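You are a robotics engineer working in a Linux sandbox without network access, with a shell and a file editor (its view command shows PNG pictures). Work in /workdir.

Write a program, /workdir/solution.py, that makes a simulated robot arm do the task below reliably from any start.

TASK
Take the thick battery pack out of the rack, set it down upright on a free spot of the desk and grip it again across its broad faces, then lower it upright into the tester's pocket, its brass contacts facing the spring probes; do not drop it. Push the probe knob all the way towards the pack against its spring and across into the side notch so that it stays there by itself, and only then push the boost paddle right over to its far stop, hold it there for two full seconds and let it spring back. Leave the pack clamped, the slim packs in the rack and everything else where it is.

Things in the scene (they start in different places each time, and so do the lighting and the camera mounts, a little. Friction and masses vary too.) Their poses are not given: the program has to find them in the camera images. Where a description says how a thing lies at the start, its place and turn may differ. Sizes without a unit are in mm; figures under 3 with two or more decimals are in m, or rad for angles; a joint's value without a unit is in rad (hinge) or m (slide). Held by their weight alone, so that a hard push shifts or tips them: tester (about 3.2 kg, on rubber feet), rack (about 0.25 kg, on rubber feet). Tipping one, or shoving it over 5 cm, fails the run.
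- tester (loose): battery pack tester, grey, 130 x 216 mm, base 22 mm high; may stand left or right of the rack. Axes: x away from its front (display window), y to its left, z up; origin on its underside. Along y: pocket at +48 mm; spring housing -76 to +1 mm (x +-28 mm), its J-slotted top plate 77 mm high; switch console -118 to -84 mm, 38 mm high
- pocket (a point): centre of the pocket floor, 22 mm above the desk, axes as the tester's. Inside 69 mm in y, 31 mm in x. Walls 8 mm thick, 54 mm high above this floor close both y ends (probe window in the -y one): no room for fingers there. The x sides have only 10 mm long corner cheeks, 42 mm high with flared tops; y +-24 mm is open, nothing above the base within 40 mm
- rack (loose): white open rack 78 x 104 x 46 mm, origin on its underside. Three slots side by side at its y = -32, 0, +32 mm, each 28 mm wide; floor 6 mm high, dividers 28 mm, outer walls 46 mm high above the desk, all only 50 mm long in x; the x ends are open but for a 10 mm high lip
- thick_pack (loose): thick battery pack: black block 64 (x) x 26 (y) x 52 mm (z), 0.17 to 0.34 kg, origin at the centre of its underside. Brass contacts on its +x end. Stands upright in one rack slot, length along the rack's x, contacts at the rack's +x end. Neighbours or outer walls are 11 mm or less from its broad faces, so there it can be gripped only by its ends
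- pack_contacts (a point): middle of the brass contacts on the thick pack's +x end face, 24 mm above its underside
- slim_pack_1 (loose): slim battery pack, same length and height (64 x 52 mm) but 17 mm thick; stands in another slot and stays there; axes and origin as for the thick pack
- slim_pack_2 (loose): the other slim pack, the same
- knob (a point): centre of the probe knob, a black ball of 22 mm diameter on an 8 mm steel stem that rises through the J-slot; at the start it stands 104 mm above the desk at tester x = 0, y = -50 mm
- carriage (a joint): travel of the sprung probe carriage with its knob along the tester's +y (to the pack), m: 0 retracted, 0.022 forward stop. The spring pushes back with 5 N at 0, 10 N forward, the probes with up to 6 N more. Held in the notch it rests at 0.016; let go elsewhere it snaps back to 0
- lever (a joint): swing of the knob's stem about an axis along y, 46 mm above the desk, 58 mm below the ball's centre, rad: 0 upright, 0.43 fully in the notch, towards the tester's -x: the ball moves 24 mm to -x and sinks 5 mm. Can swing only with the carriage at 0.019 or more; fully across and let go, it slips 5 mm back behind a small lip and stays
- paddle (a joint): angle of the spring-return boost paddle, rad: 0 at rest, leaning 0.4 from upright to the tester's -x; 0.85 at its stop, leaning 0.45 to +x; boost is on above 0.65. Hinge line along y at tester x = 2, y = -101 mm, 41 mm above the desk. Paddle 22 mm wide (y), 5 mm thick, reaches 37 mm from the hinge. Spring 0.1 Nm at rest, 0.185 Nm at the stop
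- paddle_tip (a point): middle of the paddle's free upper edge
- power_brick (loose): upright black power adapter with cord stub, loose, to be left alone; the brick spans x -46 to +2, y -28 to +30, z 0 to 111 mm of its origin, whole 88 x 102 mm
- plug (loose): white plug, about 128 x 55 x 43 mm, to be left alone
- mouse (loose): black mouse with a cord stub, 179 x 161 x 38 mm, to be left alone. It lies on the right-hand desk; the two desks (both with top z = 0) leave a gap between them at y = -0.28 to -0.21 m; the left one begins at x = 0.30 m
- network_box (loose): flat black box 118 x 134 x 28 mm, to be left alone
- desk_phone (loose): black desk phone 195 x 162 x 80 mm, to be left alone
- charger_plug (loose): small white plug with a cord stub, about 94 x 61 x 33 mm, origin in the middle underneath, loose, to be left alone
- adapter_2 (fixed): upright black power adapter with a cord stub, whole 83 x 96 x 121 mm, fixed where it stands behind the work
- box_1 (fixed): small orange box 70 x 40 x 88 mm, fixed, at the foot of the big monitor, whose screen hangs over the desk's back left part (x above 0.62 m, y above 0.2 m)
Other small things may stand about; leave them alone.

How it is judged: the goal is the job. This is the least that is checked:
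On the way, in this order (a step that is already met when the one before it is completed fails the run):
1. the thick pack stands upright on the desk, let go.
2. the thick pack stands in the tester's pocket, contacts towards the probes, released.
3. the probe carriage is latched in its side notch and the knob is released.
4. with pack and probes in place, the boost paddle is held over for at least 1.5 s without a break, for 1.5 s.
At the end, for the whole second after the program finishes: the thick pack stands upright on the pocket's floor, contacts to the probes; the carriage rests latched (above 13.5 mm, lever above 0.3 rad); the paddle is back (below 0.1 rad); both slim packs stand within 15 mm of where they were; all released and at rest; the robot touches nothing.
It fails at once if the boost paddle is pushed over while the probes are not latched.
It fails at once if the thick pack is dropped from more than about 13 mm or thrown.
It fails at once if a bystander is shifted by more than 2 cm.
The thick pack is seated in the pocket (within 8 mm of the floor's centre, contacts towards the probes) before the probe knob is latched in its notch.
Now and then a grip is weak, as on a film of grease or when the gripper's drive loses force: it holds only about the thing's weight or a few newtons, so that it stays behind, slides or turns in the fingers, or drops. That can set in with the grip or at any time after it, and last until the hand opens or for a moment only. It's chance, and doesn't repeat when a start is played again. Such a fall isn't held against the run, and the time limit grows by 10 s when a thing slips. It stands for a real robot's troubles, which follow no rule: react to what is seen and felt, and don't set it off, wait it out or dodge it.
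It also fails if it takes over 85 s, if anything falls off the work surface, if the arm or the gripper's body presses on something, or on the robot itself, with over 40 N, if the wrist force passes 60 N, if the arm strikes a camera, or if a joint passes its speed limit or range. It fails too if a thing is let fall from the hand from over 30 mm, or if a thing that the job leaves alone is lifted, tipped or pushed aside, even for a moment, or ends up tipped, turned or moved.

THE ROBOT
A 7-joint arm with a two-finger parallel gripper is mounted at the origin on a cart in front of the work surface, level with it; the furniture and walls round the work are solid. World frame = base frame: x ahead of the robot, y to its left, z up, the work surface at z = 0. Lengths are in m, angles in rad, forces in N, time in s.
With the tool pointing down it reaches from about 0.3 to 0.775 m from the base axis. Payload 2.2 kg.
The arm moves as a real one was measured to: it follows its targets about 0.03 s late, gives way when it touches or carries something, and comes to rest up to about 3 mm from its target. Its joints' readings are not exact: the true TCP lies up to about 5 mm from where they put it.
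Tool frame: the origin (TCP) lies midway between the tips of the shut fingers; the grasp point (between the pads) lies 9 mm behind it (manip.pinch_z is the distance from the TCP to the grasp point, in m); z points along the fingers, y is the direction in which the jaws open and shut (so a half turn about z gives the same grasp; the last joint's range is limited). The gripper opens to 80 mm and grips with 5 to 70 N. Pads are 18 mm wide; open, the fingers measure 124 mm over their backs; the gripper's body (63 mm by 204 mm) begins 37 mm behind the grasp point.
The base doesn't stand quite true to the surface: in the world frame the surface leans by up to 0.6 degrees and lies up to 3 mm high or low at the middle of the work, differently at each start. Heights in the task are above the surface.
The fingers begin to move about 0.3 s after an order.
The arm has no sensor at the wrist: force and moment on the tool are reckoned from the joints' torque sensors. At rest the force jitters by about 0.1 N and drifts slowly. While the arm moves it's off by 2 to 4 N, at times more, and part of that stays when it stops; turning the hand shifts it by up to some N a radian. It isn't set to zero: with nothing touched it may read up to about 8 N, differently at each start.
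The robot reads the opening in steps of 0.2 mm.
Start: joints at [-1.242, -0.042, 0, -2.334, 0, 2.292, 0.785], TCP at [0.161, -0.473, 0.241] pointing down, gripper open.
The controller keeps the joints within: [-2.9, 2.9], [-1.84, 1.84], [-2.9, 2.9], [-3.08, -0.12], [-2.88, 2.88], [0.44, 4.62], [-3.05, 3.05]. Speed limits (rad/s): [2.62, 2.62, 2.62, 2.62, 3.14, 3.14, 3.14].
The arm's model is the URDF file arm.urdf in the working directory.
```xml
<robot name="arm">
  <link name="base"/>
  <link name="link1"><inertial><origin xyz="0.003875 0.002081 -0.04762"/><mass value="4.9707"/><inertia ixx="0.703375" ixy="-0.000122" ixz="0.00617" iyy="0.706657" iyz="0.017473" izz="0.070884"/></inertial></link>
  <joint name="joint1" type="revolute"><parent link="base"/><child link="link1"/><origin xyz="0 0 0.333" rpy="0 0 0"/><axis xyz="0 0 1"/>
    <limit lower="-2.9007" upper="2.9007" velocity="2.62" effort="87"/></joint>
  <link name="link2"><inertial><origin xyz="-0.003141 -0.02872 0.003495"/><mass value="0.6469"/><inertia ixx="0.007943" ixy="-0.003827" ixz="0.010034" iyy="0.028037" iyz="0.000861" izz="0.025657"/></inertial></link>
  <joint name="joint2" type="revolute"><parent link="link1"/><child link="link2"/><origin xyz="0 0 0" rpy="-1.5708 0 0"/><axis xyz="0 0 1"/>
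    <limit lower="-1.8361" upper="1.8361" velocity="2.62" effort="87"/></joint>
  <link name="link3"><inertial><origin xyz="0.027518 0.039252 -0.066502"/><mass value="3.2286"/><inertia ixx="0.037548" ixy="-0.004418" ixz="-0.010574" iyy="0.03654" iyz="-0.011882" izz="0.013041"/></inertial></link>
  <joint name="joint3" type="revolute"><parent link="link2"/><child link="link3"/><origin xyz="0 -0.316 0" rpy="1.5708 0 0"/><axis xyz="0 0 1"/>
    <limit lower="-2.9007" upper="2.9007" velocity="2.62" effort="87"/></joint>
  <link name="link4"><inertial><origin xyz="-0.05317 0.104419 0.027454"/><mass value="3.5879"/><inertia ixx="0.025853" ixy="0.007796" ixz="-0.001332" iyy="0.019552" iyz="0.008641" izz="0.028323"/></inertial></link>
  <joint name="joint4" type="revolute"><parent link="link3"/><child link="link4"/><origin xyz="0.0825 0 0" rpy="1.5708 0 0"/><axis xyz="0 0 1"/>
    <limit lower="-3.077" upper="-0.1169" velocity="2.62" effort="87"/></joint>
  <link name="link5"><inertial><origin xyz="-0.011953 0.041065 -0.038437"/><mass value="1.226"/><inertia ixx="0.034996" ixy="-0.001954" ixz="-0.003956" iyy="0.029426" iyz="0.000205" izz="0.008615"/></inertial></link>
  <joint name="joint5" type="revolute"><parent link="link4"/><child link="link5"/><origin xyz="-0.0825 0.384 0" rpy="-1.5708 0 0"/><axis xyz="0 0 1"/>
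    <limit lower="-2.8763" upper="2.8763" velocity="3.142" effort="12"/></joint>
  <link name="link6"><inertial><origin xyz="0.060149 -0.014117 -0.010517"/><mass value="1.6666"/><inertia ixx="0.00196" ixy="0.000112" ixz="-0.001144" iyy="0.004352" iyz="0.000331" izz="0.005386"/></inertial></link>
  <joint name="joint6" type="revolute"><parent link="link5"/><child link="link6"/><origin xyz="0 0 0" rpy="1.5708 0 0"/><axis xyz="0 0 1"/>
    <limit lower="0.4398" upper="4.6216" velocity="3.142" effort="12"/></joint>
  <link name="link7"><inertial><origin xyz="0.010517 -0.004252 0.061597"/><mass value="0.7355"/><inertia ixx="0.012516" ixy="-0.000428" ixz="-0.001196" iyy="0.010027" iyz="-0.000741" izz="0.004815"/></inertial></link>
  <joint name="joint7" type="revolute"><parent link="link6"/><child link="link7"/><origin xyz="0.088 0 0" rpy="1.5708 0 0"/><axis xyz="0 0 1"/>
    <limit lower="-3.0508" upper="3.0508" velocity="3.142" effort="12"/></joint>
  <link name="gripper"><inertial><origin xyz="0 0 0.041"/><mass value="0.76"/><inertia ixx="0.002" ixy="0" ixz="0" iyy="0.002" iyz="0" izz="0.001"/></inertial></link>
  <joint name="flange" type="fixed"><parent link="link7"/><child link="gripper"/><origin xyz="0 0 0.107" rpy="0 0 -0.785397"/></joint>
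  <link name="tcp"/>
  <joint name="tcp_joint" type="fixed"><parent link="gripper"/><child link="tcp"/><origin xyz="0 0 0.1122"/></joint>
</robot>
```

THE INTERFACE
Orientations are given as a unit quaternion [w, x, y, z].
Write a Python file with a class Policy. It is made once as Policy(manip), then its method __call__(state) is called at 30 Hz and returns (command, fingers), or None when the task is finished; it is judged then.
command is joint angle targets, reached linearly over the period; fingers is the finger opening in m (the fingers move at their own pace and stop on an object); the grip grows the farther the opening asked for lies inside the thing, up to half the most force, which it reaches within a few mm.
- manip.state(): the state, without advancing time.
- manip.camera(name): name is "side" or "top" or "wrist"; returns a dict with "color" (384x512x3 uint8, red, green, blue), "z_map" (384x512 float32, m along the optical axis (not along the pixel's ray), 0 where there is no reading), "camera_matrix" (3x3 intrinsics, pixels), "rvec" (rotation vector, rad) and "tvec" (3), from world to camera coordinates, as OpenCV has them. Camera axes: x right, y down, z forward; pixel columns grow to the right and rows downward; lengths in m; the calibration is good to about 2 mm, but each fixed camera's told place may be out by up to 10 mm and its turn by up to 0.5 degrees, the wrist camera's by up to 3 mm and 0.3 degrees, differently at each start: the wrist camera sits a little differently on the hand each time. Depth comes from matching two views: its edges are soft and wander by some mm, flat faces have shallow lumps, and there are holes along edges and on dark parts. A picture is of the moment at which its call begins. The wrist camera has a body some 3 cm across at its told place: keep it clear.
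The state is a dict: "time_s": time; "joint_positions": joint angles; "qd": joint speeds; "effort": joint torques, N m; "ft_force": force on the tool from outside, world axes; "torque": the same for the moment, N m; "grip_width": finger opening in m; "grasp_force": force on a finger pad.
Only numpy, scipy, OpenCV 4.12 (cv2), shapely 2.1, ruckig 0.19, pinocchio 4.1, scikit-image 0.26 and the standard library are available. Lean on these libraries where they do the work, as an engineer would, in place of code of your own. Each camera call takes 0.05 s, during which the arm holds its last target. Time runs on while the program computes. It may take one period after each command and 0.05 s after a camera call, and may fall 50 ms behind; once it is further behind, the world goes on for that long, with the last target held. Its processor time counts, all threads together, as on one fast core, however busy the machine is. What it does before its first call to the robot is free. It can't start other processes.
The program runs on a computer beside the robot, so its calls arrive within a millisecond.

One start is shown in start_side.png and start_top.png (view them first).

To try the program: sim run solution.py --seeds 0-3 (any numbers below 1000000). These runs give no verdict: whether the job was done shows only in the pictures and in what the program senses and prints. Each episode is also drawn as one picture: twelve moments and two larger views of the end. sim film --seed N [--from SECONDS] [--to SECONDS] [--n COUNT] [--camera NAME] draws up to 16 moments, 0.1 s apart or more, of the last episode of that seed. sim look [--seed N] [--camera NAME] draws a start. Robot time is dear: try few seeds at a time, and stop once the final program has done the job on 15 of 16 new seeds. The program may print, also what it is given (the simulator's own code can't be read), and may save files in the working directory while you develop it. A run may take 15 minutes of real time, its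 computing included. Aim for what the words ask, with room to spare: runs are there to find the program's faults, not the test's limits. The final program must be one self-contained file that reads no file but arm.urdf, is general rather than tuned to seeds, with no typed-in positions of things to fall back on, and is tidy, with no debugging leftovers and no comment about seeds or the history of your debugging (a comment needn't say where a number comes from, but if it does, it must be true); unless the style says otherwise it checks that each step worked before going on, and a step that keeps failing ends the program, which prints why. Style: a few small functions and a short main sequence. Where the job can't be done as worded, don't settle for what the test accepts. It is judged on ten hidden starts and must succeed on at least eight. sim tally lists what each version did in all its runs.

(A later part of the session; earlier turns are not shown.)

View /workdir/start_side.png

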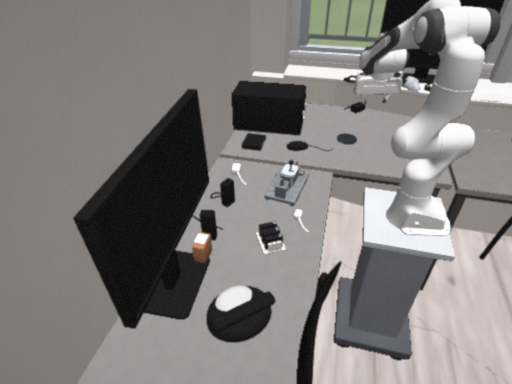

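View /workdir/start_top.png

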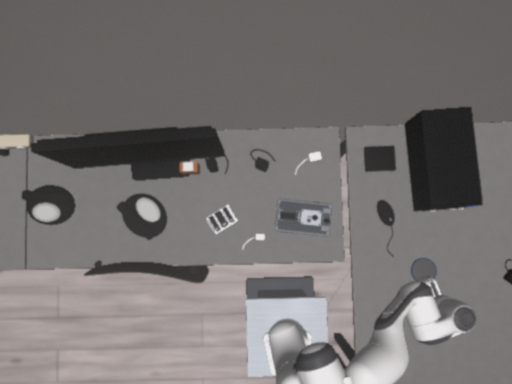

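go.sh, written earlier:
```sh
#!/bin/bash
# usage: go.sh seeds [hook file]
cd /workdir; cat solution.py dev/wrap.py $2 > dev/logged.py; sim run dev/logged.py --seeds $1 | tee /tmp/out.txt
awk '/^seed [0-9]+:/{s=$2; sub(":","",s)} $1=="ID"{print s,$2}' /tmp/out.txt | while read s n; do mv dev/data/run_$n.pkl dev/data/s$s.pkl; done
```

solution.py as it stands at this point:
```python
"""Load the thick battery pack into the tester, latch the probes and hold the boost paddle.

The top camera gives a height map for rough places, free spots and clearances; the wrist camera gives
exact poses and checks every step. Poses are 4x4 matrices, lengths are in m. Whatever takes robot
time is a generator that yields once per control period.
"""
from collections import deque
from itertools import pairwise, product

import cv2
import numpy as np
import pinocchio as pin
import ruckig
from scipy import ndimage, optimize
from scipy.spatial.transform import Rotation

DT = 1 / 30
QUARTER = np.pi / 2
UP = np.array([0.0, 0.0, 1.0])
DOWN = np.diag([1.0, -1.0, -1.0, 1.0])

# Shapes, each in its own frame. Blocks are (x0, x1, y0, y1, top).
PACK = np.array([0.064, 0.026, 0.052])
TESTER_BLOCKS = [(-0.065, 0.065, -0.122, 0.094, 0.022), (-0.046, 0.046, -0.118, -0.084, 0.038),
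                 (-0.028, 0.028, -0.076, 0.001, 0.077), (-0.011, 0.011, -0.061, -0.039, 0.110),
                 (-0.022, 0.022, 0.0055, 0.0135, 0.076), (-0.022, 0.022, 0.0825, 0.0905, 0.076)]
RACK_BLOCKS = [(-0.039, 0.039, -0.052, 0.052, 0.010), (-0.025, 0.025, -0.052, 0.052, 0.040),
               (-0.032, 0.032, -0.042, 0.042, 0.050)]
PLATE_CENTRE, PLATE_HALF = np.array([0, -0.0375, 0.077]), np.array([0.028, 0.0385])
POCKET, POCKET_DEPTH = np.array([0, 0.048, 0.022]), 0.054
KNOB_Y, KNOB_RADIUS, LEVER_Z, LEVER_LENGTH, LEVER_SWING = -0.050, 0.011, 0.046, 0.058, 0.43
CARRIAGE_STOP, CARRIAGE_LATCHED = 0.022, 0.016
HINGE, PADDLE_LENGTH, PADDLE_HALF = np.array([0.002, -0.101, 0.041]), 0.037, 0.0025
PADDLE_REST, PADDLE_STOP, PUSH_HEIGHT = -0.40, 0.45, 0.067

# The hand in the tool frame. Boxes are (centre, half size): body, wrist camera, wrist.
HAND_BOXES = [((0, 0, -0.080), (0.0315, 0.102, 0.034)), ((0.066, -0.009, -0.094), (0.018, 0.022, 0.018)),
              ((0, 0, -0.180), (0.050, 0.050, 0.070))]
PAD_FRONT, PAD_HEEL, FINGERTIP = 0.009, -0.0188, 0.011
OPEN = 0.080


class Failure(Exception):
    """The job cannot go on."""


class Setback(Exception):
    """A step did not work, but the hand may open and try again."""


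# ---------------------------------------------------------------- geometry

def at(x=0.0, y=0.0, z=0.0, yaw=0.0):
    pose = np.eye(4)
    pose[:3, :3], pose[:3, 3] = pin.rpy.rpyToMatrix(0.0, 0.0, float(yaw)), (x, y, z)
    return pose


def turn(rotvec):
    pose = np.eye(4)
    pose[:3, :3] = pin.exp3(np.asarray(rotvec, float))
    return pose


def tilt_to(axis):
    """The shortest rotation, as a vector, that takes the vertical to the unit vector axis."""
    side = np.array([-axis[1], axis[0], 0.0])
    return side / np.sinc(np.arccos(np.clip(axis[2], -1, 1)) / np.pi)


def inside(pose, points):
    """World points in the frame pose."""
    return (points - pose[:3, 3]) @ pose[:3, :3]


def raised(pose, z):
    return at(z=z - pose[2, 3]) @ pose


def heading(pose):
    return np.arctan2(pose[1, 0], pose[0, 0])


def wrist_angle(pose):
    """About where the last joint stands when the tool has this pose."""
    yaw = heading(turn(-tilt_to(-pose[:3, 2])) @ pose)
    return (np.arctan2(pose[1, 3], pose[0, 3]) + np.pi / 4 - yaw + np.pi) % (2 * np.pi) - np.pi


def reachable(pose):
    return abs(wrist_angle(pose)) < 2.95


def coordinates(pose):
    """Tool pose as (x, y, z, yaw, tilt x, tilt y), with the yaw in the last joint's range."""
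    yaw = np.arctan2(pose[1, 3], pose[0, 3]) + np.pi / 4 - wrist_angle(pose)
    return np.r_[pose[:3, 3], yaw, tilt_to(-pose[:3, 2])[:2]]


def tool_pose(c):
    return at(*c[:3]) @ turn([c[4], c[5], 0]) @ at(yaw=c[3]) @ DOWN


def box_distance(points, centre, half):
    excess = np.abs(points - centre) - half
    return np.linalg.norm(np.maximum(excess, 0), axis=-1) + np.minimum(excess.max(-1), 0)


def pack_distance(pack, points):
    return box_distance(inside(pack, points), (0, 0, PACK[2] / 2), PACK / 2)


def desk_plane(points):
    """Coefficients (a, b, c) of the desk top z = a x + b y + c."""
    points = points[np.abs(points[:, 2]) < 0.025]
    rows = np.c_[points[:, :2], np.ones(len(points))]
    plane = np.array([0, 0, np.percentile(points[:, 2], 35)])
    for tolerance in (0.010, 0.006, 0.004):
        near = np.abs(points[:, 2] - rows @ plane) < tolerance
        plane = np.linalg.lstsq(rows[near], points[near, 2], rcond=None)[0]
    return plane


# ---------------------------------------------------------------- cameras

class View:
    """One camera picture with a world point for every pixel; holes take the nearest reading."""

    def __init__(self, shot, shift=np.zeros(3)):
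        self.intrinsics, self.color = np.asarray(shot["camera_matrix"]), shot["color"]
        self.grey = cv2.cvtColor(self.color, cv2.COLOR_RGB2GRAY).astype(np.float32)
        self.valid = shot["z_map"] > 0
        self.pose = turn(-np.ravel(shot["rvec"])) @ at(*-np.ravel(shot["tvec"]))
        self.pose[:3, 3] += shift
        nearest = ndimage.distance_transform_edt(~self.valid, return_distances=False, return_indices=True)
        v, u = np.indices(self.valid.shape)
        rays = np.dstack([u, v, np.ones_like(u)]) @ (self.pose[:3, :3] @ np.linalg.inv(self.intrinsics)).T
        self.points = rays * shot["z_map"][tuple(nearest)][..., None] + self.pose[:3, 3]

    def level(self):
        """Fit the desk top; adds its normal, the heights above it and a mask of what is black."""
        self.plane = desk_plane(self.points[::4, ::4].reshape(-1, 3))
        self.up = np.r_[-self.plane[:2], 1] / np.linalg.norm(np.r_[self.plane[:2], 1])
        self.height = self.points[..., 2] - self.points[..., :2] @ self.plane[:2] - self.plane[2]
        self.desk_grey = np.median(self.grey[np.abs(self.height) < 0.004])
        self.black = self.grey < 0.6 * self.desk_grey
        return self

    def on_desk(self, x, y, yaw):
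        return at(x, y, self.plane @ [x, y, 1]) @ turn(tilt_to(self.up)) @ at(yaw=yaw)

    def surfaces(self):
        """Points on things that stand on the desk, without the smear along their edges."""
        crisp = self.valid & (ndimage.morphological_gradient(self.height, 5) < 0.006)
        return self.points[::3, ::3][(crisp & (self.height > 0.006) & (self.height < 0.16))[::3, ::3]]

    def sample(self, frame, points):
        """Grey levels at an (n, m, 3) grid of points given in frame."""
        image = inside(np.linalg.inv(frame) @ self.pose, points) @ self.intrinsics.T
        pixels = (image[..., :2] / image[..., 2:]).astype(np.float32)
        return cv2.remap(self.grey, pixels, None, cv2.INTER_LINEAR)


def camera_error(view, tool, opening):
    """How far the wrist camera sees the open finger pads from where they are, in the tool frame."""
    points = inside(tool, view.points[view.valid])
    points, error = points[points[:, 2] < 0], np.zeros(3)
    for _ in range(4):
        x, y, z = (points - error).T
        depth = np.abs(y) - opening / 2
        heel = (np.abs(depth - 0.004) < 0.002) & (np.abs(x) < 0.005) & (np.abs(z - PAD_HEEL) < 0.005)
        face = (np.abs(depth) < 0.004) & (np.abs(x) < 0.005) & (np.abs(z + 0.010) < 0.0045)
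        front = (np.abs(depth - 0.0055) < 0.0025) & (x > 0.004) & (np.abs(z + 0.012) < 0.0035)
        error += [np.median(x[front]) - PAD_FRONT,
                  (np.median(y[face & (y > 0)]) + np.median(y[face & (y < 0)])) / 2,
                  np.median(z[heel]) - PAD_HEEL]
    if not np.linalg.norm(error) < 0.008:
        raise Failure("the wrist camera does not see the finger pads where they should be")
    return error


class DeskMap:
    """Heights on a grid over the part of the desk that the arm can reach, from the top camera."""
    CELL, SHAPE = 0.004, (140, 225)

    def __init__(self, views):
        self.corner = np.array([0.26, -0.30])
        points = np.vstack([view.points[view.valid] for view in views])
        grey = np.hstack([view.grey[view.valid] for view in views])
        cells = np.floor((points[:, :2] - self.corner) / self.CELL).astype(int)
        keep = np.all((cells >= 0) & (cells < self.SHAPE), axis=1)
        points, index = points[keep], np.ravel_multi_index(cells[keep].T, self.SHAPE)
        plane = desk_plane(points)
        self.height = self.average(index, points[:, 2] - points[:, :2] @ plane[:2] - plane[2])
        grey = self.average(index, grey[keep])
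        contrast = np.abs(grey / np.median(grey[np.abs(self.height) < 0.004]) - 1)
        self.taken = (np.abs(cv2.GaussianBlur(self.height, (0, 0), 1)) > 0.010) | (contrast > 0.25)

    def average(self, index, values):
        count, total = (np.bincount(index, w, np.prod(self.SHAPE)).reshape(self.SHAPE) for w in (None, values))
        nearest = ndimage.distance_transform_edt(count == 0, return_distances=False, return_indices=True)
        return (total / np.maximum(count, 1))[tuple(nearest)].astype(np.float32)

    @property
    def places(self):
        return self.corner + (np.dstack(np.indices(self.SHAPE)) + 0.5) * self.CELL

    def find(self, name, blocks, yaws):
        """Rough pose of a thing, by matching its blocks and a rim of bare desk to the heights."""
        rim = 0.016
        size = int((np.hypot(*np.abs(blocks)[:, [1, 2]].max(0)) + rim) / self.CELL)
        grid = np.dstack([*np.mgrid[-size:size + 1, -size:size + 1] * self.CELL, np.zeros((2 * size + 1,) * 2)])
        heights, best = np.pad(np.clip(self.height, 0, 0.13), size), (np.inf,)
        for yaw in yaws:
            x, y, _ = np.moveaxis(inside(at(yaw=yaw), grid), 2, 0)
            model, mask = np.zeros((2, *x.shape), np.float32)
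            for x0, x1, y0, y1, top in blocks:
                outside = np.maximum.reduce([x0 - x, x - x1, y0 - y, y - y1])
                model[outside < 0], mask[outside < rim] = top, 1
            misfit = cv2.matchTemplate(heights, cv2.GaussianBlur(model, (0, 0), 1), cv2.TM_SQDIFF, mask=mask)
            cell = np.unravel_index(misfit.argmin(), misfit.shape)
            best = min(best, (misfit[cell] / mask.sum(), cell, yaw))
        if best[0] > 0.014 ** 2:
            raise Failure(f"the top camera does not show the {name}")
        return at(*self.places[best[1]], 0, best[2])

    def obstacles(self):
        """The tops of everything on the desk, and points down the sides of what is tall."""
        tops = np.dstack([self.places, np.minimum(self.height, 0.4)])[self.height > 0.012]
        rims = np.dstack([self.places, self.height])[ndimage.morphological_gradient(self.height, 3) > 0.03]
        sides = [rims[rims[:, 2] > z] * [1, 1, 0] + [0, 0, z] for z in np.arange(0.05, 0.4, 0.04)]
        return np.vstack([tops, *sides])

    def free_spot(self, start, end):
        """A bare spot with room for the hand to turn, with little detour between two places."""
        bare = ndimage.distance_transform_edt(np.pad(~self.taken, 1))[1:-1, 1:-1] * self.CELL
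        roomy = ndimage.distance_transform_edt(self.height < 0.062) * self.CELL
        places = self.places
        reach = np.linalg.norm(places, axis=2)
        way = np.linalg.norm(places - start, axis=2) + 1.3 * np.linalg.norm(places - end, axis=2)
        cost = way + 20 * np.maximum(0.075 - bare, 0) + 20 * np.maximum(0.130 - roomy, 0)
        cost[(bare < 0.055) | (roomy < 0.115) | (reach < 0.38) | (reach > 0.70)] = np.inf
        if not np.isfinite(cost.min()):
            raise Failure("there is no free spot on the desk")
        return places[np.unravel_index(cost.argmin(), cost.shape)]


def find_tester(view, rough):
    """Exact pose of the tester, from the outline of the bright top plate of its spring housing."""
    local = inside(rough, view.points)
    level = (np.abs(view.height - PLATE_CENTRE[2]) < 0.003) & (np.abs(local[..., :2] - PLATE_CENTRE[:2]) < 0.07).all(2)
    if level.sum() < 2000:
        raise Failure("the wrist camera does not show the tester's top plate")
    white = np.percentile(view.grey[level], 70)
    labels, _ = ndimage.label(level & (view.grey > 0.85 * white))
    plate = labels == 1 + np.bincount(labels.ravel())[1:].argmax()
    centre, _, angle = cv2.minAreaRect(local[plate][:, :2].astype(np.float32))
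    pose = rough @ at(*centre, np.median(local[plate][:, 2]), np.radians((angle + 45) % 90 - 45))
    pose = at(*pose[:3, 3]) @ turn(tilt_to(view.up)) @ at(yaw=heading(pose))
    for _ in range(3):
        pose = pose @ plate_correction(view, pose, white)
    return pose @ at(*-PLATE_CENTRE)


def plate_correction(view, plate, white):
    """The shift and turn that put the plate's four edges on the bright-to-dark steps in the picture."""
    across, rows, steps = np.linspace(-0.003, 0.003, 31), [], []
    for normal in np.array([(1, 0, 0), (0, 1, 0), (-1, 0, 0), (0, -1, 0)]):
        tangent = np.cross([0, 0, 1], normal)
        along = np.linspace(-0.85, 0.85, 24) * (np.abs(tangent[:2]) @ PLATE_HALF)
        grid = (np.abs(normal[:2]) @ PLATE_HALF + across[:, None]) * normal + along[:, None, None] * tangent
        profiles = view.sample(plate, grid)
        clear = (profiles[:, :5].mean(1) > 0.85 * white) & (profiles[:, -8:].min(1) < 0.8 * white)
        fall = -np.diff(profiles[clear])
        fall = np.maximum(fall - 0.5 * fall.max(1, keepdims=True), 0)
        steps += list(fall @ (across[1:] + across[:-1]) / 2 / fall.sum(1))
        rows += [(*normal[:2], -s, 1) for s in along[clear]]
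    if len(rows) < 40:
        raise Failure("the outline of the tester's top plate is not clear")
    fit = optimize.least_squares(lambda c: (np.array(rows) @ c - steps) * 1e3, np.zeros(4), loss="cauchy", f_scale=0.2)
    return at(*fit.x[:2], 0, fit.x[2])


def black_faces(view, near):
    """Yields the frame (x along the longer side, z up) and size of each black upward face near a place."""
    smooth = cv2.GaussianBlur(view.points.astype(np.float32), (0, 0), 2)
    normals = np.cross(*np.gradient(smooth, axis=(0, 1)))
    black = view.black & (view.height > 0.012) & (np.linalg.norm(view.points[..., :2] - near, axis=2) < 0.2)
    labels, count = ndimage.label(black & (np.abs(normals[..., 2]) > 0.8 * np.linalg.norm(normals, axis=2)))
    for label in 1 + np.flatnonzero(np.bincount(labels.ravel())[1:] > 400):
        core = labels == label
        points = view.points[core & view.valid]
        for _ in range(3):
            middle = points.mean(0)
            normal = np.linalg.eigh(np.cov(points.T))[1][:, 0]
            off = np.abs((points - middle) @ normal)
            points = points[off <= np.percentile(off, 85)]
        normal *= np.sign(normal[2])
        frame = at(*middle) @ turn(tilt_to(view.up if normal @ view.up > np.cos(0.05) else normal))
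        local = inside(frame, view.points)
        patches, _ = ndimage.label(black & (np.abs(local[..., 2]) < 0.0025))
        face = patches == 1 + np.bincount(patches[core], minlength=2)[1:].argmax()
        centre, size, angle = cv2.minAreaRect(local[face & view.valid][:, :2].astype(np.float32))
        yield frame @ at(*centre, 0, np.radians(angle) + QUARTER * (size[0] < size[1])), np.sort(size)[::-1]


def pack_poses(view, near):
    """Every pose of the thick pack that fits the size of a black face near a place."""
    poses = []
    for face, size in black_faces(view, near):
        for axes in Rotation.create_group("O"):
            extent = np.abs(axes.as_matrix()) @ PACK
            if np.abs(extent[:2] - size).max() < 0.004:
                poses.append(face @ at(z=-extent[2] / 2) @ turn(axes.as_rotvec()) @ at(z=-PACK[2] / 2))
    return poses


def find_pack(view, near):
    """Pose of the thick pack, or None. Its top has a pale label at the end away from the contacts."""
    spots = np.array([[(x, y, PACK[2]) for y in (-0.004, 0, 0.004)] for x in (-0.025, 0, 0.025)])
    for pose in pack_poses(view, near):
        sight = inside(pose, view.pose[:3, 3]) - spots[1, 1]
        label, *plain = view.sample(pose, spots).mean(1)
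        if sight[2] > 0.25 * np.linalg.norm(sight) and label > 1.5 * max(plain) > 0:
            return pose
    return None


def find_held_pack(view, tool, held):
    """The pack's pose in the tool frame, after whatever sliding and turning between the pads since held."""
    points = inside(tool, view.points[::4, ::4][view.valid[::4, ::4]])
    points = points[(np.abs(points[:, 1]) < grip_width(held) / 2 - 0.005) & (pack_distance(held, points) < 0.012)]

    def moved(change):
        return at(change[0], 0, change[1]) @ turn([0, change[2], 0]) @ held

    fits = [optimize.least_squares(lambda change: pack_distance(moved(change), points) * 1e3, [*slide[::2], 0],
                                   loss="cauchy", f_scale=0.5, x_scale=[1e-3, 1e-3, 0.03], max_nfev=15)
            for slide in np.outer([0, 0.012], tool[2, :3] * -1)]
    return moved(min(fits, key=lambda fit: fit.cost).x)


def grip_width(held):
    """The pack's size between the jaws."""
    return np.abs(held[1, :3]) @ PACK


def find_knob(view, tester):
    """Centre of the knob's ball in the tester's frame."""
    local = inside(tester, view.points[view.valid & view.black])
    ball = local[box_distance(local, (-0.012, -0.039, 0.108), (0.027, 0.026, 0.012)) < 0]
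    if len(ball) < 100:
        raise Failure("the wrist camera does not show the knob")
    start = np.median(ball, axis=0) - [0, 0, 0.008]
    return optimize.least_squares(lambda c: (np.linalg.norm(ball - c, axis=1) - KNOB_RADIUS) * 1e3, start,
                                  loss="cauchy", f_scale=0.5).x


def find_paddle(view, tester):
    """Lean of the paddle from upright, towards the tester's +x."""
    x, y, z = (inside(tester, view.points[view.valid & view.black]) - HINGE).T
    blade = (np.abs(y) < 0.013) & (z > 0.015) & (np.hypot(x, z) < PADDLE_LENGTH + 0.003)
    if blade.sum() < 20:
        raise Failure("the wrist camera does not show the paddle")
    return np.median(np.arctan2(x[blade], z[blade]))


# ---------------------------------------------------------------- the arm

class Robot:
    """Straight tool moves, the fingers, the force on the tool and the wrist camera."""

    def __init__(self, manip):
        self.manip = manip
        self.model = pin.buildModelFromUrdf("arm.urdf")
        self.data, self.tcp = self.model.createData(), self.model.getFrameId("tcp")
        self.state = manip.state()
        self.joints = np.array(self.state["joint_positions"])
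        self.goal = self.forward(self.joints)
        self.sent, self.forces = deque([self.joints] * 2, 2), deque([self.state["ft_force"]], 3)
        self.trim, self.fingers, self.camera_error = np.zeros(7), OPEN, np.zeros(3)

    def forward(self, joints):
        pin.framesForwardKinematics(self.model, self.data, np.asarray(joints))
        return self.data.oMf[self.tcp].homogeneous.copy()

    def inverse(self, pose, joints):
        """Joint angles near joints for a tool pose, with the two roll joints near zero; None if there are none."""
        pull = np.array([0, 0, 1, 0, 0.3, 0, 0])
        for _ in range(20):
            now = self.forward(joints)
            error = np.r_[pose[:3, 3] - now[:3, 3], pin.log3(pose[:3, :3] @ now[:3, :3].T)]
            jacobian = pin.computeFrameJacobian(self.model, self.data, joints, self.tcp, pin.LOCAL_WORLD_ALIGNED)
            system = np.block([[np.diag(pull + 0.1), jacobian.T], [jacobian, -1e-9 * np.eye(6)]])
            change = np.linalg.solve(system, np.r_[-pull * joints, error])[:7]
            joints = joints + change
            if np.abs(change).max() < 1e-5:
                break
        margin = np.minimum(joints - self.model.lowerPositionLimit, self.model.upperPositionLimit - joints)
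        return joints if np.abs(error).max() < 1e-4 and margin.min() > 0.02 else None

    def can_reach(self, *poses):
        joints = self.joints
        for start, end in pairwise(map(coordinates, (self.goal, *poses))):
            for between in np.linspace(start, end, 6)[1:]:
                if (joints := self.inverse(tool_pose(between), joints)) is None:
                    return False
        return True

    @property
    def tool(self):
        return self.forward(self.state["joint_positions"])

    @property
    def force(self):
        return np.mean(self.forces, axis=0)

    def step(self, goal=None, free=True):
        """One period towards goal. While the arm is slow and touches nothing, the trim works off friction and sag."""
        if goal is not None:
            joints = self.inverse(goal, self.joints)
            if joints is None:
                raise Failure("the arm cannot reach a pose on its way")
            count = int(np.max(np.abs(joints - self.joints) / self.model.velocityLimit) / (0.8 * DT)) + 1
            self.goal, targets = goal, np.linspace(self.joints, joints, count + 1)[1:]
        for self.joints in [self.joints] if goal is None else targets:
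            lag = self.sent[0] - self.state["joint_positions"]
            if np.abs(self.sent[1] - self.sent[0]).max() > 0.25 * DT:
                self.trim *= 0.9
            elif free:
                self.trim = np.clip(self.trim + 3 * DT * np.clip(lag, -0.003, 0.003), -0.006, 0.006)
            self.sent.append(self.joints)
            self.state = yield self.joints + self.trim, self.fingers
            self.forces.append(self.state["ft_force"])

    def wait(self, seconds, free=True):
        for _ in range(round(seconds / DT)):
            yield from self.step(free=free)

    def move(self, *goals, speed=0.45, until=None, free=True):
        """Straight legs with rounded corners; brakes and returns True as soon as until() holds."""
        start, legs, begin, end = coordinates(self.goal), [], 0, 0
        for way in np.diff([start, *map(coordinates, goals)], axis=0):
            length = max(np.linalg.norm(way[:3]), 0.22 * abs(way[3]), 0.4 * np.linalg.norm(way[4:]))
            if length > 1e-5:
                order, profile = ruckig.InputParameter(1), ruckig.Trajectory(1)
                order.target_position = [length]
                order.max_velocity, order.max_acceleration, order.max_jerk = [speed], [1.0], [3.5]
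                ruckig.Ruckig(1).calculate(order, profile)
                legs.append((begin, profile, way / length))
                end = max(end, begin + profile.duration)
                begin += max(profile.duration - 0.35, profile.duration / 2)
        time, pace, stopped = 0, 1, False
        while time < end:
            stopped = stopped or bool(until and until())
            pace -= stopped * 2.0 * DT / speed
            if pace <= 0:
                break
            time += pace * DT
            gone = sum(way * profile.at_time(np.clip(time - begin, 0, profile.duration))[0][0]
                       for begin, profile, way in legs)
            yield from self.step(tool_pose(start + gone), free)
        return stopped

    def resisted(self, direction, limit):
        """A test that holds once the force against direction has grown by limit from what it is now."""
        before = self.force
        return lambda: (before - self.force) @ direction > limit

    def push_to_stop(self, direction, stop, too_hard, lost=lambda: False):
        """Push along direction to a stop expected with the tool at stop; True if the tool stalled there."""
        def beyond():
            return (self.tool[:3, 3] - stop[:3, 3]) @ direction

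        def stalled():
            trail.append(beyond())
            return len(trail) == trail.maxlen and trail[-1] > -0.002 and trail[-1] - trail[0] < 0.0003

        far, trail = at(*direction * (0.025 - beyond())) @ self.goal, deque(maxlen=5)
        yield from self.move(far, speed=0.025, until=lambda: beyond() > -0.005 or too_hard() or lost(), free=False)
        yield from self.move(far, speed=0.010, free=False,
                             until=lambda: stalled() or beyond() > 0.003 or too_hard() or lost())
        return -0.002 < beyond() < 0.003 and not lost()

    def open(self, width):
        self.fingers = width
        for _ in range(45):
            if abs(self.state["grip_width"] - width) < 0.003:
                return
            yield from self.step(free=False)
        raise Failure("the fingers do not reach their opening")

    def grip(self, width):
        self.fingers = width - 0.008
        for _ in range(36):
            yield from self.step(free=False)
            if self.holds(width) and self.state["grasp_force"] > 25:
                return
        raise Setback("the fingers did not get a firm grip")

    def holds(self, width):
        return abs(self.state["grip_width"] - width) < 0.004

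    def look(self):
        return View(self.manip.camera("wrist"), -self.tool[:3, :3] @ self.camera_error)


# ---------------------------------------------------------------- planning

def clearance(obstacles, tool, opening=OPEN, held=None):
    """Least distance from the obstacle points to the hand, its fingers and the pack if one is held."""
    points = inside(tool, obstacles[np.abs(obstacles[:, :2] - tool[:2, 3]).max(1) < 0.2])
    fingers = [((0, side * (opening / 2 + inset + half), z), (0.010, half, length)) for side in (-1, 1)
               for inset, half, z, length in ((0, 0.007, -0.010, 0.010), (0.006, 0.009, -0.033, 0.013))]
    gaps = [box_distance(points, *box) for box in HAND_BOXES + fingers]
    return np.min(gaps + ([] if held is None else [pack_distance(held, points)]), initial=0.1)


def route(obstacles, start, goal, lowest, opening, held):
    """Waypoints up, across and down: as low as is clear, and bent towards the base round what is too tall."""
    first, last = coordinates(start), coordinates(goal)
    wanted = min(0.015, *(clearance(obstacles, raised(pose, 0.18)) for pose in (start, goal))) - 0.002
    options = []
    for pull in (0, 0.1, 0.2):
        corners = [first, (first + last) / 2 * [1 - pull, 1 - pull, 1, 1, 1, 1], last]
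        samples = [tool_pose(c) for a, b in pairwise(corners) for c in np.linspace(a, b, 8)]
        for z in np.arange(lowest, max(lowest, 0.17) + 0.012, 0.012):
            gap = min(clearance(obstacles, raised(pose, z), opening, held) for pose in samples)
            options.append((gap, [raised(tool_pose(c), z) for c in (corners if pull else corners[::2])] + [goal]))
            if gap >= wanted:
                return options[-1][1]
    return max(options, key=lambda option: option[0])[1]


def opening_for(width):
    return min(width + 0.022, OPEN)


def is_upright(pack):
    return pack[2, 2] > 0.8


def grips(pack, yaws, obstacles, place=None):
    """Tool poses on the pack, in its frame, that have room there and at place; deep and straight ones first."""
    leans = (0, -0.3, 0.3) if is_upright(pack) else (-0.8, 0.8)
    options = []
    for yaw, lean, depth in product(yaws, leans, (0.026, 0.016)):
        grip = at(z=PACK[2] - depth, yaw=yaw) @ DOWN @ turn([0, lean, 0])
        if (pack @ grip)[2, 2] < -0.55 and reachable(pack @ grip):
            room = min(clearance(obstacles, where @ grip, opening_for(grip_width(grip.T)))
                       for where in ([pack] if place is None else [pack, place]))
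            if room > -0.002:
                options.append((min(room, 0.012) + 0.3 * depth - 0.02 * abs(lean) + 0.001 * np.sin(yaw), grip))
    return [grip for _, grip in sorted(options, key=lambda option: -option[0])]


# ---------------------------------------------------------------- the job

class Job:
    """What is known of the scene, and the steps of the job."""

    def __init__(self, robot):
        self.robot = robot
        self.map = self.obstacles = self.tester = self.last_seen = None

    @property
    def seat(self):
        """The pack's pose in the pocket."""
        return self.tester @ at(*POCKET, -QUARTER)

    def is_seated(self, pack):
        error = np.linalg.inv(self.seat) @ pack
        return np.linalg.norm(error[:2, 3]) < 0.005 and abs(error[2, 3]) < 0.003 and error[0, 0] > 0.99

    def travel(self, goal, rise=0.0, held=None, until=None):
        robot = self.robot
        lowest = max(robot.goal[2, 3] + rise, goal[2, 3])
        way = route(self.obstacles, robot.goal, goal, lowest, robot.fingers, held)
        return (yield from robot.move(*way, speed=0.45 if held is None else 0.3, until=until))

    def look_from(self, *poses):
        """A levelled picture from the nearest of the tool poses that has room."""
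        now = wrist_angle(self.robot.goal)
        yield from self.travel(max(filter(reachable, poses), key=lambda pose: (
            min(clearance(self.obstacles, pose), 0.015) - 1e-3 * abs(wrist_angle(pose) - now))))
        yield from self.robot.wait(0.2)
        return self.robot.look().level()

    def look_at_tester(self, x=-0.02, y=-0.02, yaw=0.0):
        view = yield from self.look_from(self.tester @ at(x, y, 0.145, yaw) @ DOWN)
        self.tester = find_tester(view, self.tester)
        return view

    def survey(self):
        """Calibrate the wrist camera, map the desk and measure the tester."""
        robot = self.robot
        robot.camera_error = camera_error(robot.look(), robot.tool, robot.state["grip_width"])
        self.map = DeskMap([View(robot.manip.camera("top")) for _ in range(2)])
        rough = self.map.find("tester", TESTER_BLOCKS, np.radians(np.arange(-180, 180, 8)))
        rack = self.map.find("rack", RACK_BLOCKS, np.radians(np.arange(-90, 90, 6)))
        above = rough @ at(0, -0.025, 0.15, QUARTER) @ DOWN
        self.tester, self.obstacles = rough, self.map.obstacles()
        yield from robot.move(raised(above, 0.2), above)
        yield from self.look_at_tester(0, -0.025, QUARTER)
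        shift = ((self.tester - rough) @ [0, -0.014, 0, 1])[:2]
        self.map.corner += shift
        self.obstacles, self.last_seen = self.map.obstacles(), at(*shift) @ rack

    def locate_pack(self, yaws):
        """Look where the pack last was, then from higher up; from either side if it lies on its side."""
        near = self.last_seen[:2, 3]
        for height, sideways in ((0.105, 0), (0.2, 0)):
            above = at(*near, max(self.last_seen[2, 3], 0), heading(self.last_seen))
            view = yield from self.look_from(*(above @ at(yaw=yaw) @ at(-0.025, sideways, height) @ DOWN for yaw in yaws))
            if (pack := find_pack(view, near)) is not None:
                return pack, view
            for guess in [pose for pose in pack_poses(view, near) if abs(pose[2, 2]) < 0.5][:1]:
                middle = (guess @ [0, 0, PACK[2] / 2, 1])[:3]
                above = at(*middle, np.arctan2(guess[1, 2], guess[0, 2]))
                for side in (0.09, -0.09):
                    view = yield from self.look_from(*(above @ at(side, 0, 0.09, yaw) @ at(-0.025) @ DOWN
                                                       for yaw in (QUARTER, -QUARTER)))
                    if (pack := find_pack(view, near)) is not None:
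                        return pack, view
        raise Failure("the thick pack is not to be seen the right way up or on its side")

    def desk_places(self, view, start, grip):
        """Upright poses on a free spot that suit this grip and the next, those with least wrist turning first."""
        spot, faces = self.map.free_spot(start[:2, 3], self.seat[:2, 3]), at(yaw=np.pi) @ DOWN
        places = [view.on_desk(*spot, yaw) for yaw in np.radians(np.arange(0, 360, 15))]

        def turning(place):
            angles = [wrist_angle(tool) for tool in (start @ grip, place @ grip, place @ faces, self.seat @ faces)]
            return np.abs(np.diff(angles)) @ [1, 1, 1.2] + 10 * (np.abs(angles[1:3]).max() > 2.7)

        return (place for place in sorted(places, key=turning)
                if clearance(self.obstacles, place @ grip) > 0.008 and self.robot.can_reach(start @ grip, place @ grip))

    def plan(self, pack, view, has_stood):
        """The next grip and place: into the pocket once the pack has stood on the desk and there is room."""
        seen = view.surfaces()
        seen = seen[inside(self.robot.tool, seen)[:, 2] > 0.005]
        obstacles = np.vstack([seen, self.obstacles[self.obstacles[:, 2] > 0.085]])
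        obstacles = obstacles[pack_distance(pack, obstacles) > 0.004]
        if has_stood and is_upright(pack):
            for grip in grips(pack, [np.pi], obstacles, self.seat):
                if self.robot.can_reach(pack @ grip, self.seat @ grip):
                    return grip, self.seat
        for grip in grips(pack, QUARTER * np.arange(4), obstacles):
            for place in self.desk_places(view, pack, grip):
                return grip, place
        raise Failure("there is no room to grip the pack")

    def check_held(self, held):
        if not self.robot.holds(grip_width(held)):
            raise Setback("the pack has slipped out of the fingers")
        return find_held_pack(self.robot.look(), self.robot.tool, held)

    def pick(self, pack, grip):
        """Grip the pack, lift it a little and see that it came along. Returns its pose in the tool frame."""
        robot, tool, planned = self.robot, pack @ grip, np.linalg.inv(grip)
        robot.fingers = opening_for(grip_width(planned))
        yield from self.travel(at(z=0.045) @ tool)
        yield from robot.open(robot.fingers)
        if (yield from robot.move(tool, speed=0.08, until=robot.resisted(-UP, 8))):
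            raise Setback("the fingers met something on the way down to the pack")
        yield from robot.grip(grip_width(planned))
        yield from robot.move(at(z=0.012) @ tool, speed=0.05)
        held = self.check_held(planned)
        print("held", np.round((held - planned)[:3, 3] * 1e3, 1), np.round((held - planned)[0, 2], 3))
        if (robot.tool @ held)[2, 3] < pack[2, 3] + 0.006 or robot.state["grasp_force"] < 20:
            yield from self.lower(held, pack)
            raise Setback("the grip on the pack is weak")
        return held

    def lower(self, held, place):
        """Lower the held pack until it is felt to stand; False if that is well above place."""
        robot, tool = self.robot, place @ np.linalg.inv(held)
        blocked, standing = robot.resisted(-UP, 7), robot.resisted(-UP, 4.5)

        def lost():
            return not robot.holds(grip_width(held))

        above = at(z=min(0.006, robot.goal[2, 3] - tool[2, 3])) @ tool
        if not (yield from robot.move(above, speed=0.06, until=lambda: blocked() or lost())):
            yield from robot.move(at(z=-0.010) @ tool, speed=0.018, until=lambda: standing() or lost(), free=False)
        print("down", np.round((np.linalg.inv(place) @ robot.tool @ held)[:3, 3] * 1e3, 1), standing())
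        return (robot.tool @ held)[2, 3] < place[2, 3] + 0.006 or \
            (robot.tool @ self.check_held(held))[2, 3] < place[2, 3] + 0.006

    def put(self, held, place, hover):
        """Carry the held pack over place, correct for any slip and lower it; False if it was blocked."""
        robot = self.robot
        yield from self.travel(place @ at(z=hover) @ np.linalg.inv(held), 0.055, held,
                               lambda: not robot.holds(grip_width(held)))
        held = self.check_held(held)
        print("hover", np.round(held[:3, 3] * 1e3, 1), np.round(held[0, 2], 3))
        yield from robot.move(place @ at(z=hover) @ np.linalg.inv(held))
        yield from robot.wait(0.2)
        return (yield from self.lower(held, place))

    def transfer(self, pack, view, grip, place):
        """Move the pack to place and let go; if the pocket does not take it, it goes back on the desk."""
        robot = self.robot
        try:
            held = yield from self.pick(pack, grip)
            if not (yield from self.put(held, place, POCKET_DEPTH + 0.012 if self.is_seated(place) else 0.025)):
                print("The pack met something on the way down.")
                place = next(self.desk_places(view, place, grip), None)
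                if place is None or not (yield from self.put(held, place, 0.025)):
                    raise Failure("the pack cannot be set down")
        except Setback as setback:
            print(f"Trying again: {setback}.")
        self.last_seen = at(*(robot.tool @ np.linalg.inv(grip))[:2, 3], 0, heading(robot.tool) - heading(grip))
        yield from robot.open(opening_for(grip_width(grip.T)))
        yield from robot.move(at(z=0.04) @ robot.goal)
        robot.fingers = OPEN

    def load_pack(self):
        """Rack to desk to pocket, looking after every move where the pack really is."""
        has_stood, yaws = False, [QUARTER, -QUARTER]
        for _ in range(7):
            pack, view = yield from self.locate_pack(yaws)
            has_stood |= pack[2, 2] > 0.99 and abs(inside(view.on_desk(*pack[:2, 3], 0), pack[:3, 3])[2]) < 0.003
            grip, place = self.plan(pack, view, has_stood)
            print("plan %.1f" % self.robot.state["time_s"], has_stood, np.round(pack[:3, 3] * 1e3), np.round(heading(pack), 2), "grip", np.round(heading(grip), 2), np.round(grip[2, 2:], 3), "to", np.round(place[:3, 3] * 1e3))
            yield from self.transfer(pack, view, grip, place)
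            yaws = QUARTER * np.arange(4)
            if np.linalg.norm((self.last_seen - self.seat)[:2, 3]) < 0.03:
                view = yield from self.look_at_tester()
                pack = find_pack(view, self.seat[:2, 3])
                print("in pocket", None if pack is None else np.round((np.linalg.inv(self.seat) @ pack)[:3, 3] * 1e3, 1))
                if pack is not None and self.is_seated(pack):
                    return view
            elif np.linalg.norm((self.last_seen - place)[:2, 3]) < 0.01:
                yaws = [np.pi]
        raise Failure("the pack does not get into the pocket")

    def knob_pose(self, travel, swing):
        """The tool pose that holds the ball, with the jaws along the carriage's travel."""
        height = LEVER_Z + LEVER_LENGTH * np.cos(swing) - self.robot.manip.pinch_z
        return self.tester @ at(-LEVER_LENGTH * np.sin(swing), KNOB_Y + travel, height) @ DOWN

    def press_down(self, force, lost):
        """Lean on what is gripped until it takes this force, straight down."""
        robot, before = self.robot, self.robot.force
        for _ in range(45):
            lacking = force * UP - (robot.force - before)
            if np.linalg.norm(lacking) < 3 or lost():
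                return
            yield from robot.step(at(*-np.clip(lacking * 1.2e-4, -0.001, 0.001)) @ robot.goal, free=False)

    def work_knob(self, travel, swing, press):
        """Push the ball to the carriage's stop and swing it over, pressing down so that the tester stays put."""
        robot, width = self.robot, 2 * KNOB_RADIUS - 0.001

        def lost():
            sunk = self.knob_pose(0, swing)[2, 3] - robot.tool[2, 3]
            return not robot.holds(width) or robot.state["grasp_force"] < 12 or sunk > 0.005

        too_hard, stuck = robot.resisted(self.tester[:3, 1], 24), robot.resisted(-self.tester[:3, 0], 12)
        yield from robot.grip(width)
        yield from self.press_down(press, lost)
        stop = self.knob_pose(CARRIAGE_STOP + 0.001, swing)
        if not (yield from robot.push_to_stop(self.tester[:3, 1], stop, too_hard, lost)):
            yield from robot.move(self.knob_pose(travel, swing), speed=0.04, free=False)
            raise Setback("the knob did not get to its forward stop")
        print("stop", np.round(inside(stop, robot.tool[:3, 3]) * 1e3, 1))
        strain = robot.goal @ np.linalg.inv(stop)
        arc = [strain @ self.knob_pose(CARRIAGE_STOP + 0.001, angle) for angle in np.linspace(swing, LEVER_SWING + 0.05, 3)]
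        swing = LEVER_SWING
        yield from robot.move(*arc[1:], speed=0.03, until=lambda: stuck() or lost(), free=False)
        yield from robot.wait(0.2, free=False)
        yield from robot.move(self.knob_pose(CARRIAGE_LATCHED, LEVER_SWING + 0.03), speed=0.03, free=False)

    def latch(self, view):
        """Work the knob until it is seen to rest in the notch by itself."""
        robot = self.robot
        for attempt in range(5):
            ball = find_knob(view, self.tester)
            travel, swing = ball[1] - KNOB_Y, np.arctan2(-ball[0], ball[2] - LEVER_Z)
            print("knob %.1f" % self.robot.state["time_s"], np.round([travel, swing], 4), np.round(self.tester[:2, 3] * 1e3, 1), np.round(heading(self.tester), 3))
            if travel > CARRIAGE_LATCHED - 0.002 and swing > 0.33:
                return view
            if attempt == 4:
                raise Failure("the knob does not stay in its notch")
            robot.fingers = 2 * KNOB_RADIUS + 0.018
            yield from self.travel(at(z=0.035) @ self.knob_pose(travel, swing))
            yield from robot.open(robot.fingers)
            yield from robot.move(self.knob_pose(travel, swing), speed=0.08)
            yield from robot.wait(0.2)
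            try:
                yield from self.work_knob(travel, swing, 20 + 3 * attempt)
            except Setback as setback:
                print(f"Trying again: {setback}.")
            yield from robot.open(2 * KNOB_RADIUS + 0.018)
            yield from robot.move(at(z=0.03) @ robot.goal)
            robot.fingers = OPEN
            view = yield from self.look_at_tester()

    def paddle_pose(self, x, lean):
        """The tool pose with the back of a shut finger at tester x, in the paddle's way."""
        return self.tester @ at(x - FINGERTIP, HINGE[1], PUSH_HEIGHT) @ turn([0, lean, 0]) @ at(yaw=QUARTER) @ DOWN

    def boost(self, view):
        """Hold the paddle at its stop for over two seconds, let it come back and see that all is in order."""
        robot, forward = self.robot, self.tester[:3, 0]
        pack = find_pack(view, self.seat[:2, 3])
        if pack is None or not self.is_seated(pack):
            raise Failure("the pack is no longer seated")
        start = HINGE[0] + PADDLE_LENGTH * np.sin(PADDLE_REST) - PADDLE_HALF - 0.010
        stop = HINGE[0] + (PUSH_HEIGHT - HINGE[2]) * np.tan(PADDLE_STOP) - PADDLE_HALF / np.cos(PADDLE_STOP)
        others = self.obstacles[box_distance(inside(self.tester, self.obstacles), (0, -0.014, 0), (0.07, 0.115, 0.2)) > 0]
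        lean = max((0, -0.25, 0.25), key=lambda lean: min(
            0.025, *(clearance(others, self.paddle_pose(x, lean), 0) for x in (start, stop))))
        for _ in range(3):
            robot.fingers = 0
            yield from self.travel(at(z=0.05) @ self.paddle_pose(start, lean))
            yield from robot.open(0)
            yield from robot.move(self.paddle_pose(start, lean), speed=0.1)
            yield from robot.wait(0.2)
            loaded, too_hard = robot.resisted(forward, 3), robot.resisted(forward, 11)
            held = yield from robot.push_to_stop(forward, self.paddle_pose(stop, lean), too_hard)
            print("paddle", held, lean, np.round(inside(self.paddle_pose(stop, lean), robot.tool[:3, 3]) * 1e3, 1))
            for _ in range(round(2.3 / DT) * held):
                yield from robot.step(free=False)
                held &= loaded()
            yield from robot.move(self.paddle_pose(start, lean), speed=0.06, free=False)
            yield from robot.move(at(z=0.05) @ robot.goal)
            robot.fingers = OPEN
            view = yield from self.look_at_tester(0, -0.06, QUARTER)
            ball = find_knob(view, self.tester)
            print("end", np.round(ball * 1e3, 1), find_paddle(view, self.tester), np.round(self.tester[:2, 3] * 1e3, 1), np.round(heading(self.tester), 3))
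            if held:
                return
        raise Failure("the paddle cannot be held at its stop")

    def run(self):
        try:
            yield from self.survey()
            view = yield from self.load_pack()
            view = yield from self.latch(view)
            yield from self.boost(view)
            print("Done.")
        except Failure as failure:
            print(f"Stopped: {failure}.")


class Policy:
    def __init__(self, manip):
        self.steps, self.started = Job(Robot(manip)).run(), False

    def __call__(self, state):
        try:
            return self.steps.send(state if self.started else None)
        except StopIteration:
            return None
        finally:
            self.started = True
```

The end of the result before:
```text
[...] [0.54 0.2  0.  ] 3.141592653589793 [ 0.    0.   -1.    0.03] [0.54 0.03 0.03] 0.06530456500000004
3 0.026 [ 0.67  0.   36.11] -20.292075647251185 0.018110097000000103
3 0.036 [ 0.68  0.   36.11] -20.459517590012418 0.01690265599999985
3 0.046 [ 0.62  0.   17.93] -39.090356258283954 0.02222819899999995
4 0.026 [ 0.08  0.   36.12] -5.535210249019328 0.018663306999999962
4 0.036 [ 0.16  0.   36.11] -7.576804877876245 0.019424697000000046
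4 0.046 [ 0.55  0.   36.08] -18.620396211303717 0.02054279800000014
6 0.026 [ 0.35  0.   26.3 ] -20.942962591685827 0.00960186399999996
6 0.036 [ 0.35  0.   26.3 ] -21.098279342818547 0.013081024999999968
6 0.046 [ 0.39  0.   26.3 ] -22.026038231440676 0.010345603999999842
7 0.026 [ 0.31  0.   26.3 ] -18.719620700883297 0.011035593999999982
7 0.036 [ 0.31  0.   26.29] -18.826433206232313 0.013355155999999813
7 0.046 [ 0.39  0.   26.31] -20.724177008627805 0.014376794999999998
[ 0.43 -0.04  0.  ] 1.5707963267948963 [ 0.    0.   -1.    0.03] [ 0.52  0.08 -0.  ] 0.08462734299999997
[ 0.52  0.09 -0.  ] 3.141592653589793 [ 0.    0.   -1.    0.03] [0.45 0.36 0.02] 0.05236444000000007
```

```bash
cd /workdir; python - <<'E'
s=open('solution.py').read()
s=s.replace('''            for slide in np.outer([0, 0.012], tool[2, :3] * -1)]
    return moved(min(fits, key=lambda fit: fit.cost).x)''','''            for slide in np.outer([0, 0.012, -0.008], -tool[2, :3])]
    across, along, angle = min(fits, key=lambda fit: fit.cost).x
    return moved([across, along, angle if abs(angle) > 0.04 else 0])  # smaller turns are within the fit's error''')
open('solution.py','w').write(s)
E
dev/go.sh 3,1,11,26
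```

```text
seed 3: ran (39.38 s, 0.89 s of it while the program computed)
  peaks (forces smoothed over 0.04 s; joint_speed as a share of its limit): {'wrist_N': 34.1, 'joint_speed': 0.67}
  printed:
    plan 6.2 False [428. -37.   3.] -0.36 grip 1.57 [-1.     0.026] to [521.  92.  -2.]
    held [0.1 0.  0. ] 0.0
    hover [-0.2  0.  26.1] 0.0
    down [-0.2  0.6  0.2] True
    plan 16.9 True [520.  92.  -2.] -1.84 grip 3.14 [-1.     0.026] to [454. 355.  21.]
    held [-0.7  0.   0.3] 0.0
    hover [-0.8  0.  26.3] 0.0
    down [-0.5  0.6 -0.3] True
    in pocket [ 0.3  0.2 -0.1]
    knob 28.7 [-0.0001  0.0032] [457.5 308.4] 0.061
    stop [ 2.9 -0.6  0.2]
    knob 38.0 [0.0152 0.4252] [457.5 308.5] 0.061
    Stopped: the pack is no longer seated.
    ID 103971 cam [-0.8  0.4 -1.9]
seed 1: ran (38.83 s, 0.85 s of it while the program computed)
  peaks (forces smoothed over 0.04 s; joint_speed as a share of its limit): {'wrist_N': 31.16, 'joint_speed': 0.67}
  printed:
    plan 6.4 False [460.  24.   8.] -0.17 grip 1.57 [-1.     0.026] to [401. 234.   3.]
    held [ 0.2  0.  -0. ] 0.0
    hover [ 0.  0. 26.] 0.0
    down [-0.2  0.5 -1.1] True
    plan 16.9 True [400. 234.   2.] -1.31 grip 3.14 [-1.     0.026] to [510. 399.  24.]
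    held [-0.5  0.   0.1] 0.0
    hover [-0.5  0.  26.2] 0.0
    down [-0.2  0.5 -0.3] True
    in pocket [ 0.3  0.  -0. ]
    knob 27.9 [-0.0002  0.0015] [525.2 354.7] 0.32
    stop [ 2.8 -0.7  0.4]
    knob 37.4 [0.0152 0.4251] [525.2 354.7] 0.322
    Stopped: the pack is no longer seated.
    ID 117094 cam [-2.1 -1.8 -1.1]
seed 11: ran (37.32 s, 0.77 s of it while the program computed)
  peaks (forces smoothed over 0.04 s; joint_speed as a share of its limit): {'wrist_N': 30.66, 'joint_speed': 0.67}
  printed:
    plan 5.5 False [507. 174.   4.] -0.86 grip 1.57 [-1.     0.026] to [476.  35.  -1.]
    held [-1.5  0.   0.5] 0.0
    hover [-1.6  0.  26.4] 0.0
    down [-0.1  0.6 -0.9] True
    plan 15.9 True [476.  36.  -2.] -1.84 grip 3.14 [-1.     0.026] to [615.  -3.  21.]
    held [-1.1  0.   0.2] 0.0
    hover [-1.1  0.  26.2] 0.0
    down [-0.2  0.7 -0.4] True
    in pocket [-0.2  0.9 -0. ]
    knob 26.4 [-0.0003  0.004 ] [599. -49.] -0.324
    stop [ 2.7 -0.8  0.2]
    knob 35.9 [0.0153 0.4344] [599.8 -47.9] -0.328
    Stopped: the pack is no longer seated.
    ID 099372 cam [-3.3  0.9  0.3]
seed 26: ran (37.98 s, 0.73 s of it while the program computed)
  peaks (forces smoothed over 0.04 s; joint_speed as a share of its limit): {'wrist_N': 26.93, 'joint_speed': 0.76}
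  printed:
    plan 5.7 False [529. 203.   4.] -0.65 grip 1.57 [-0.955  0.026] to [480.  15.  -1.]
    held [-0.   0.  -0.6] 0.0
    hover [-7.8 -0.  24.2] 0.296
    down [ 0.3  0.5 -0. ] True
    plan 16.5 True [479.  15.  -1.] -1.31 grip 3.14 [-1.     0.026] to [627. -42.  22.]
    held [ 0.   0.  -0.1] 0.0
    hover [ 0.1  0.  26. ] 0.0
    down [ 0.1  0.5 -0.1] True
    in pocket [ 0.2  0.2 -0.1]
    knob 26.9 [-0.0002  0.0005] [635.1 -88.3] 0.149
    stop [ 2.3 -0.8  0.8]
    knob 36.6 [0.0152 0.4324] [635.  -88.4] 0.151
    Stopped: the pack is no longer seated.
    ID 112010 cam [-3.4 -0.2 -1.1]
seed 1 drawn, picture: /workdir/pics/film_67_1.png
seed 3 drawn, picture: /workdir/pics/film_67_3.png
seed 11 drawn, picture: /workdir/pics/film_67_11.png
seed 26 drawn, picture: /workdir/pics/film_67_26.png
4 run
```

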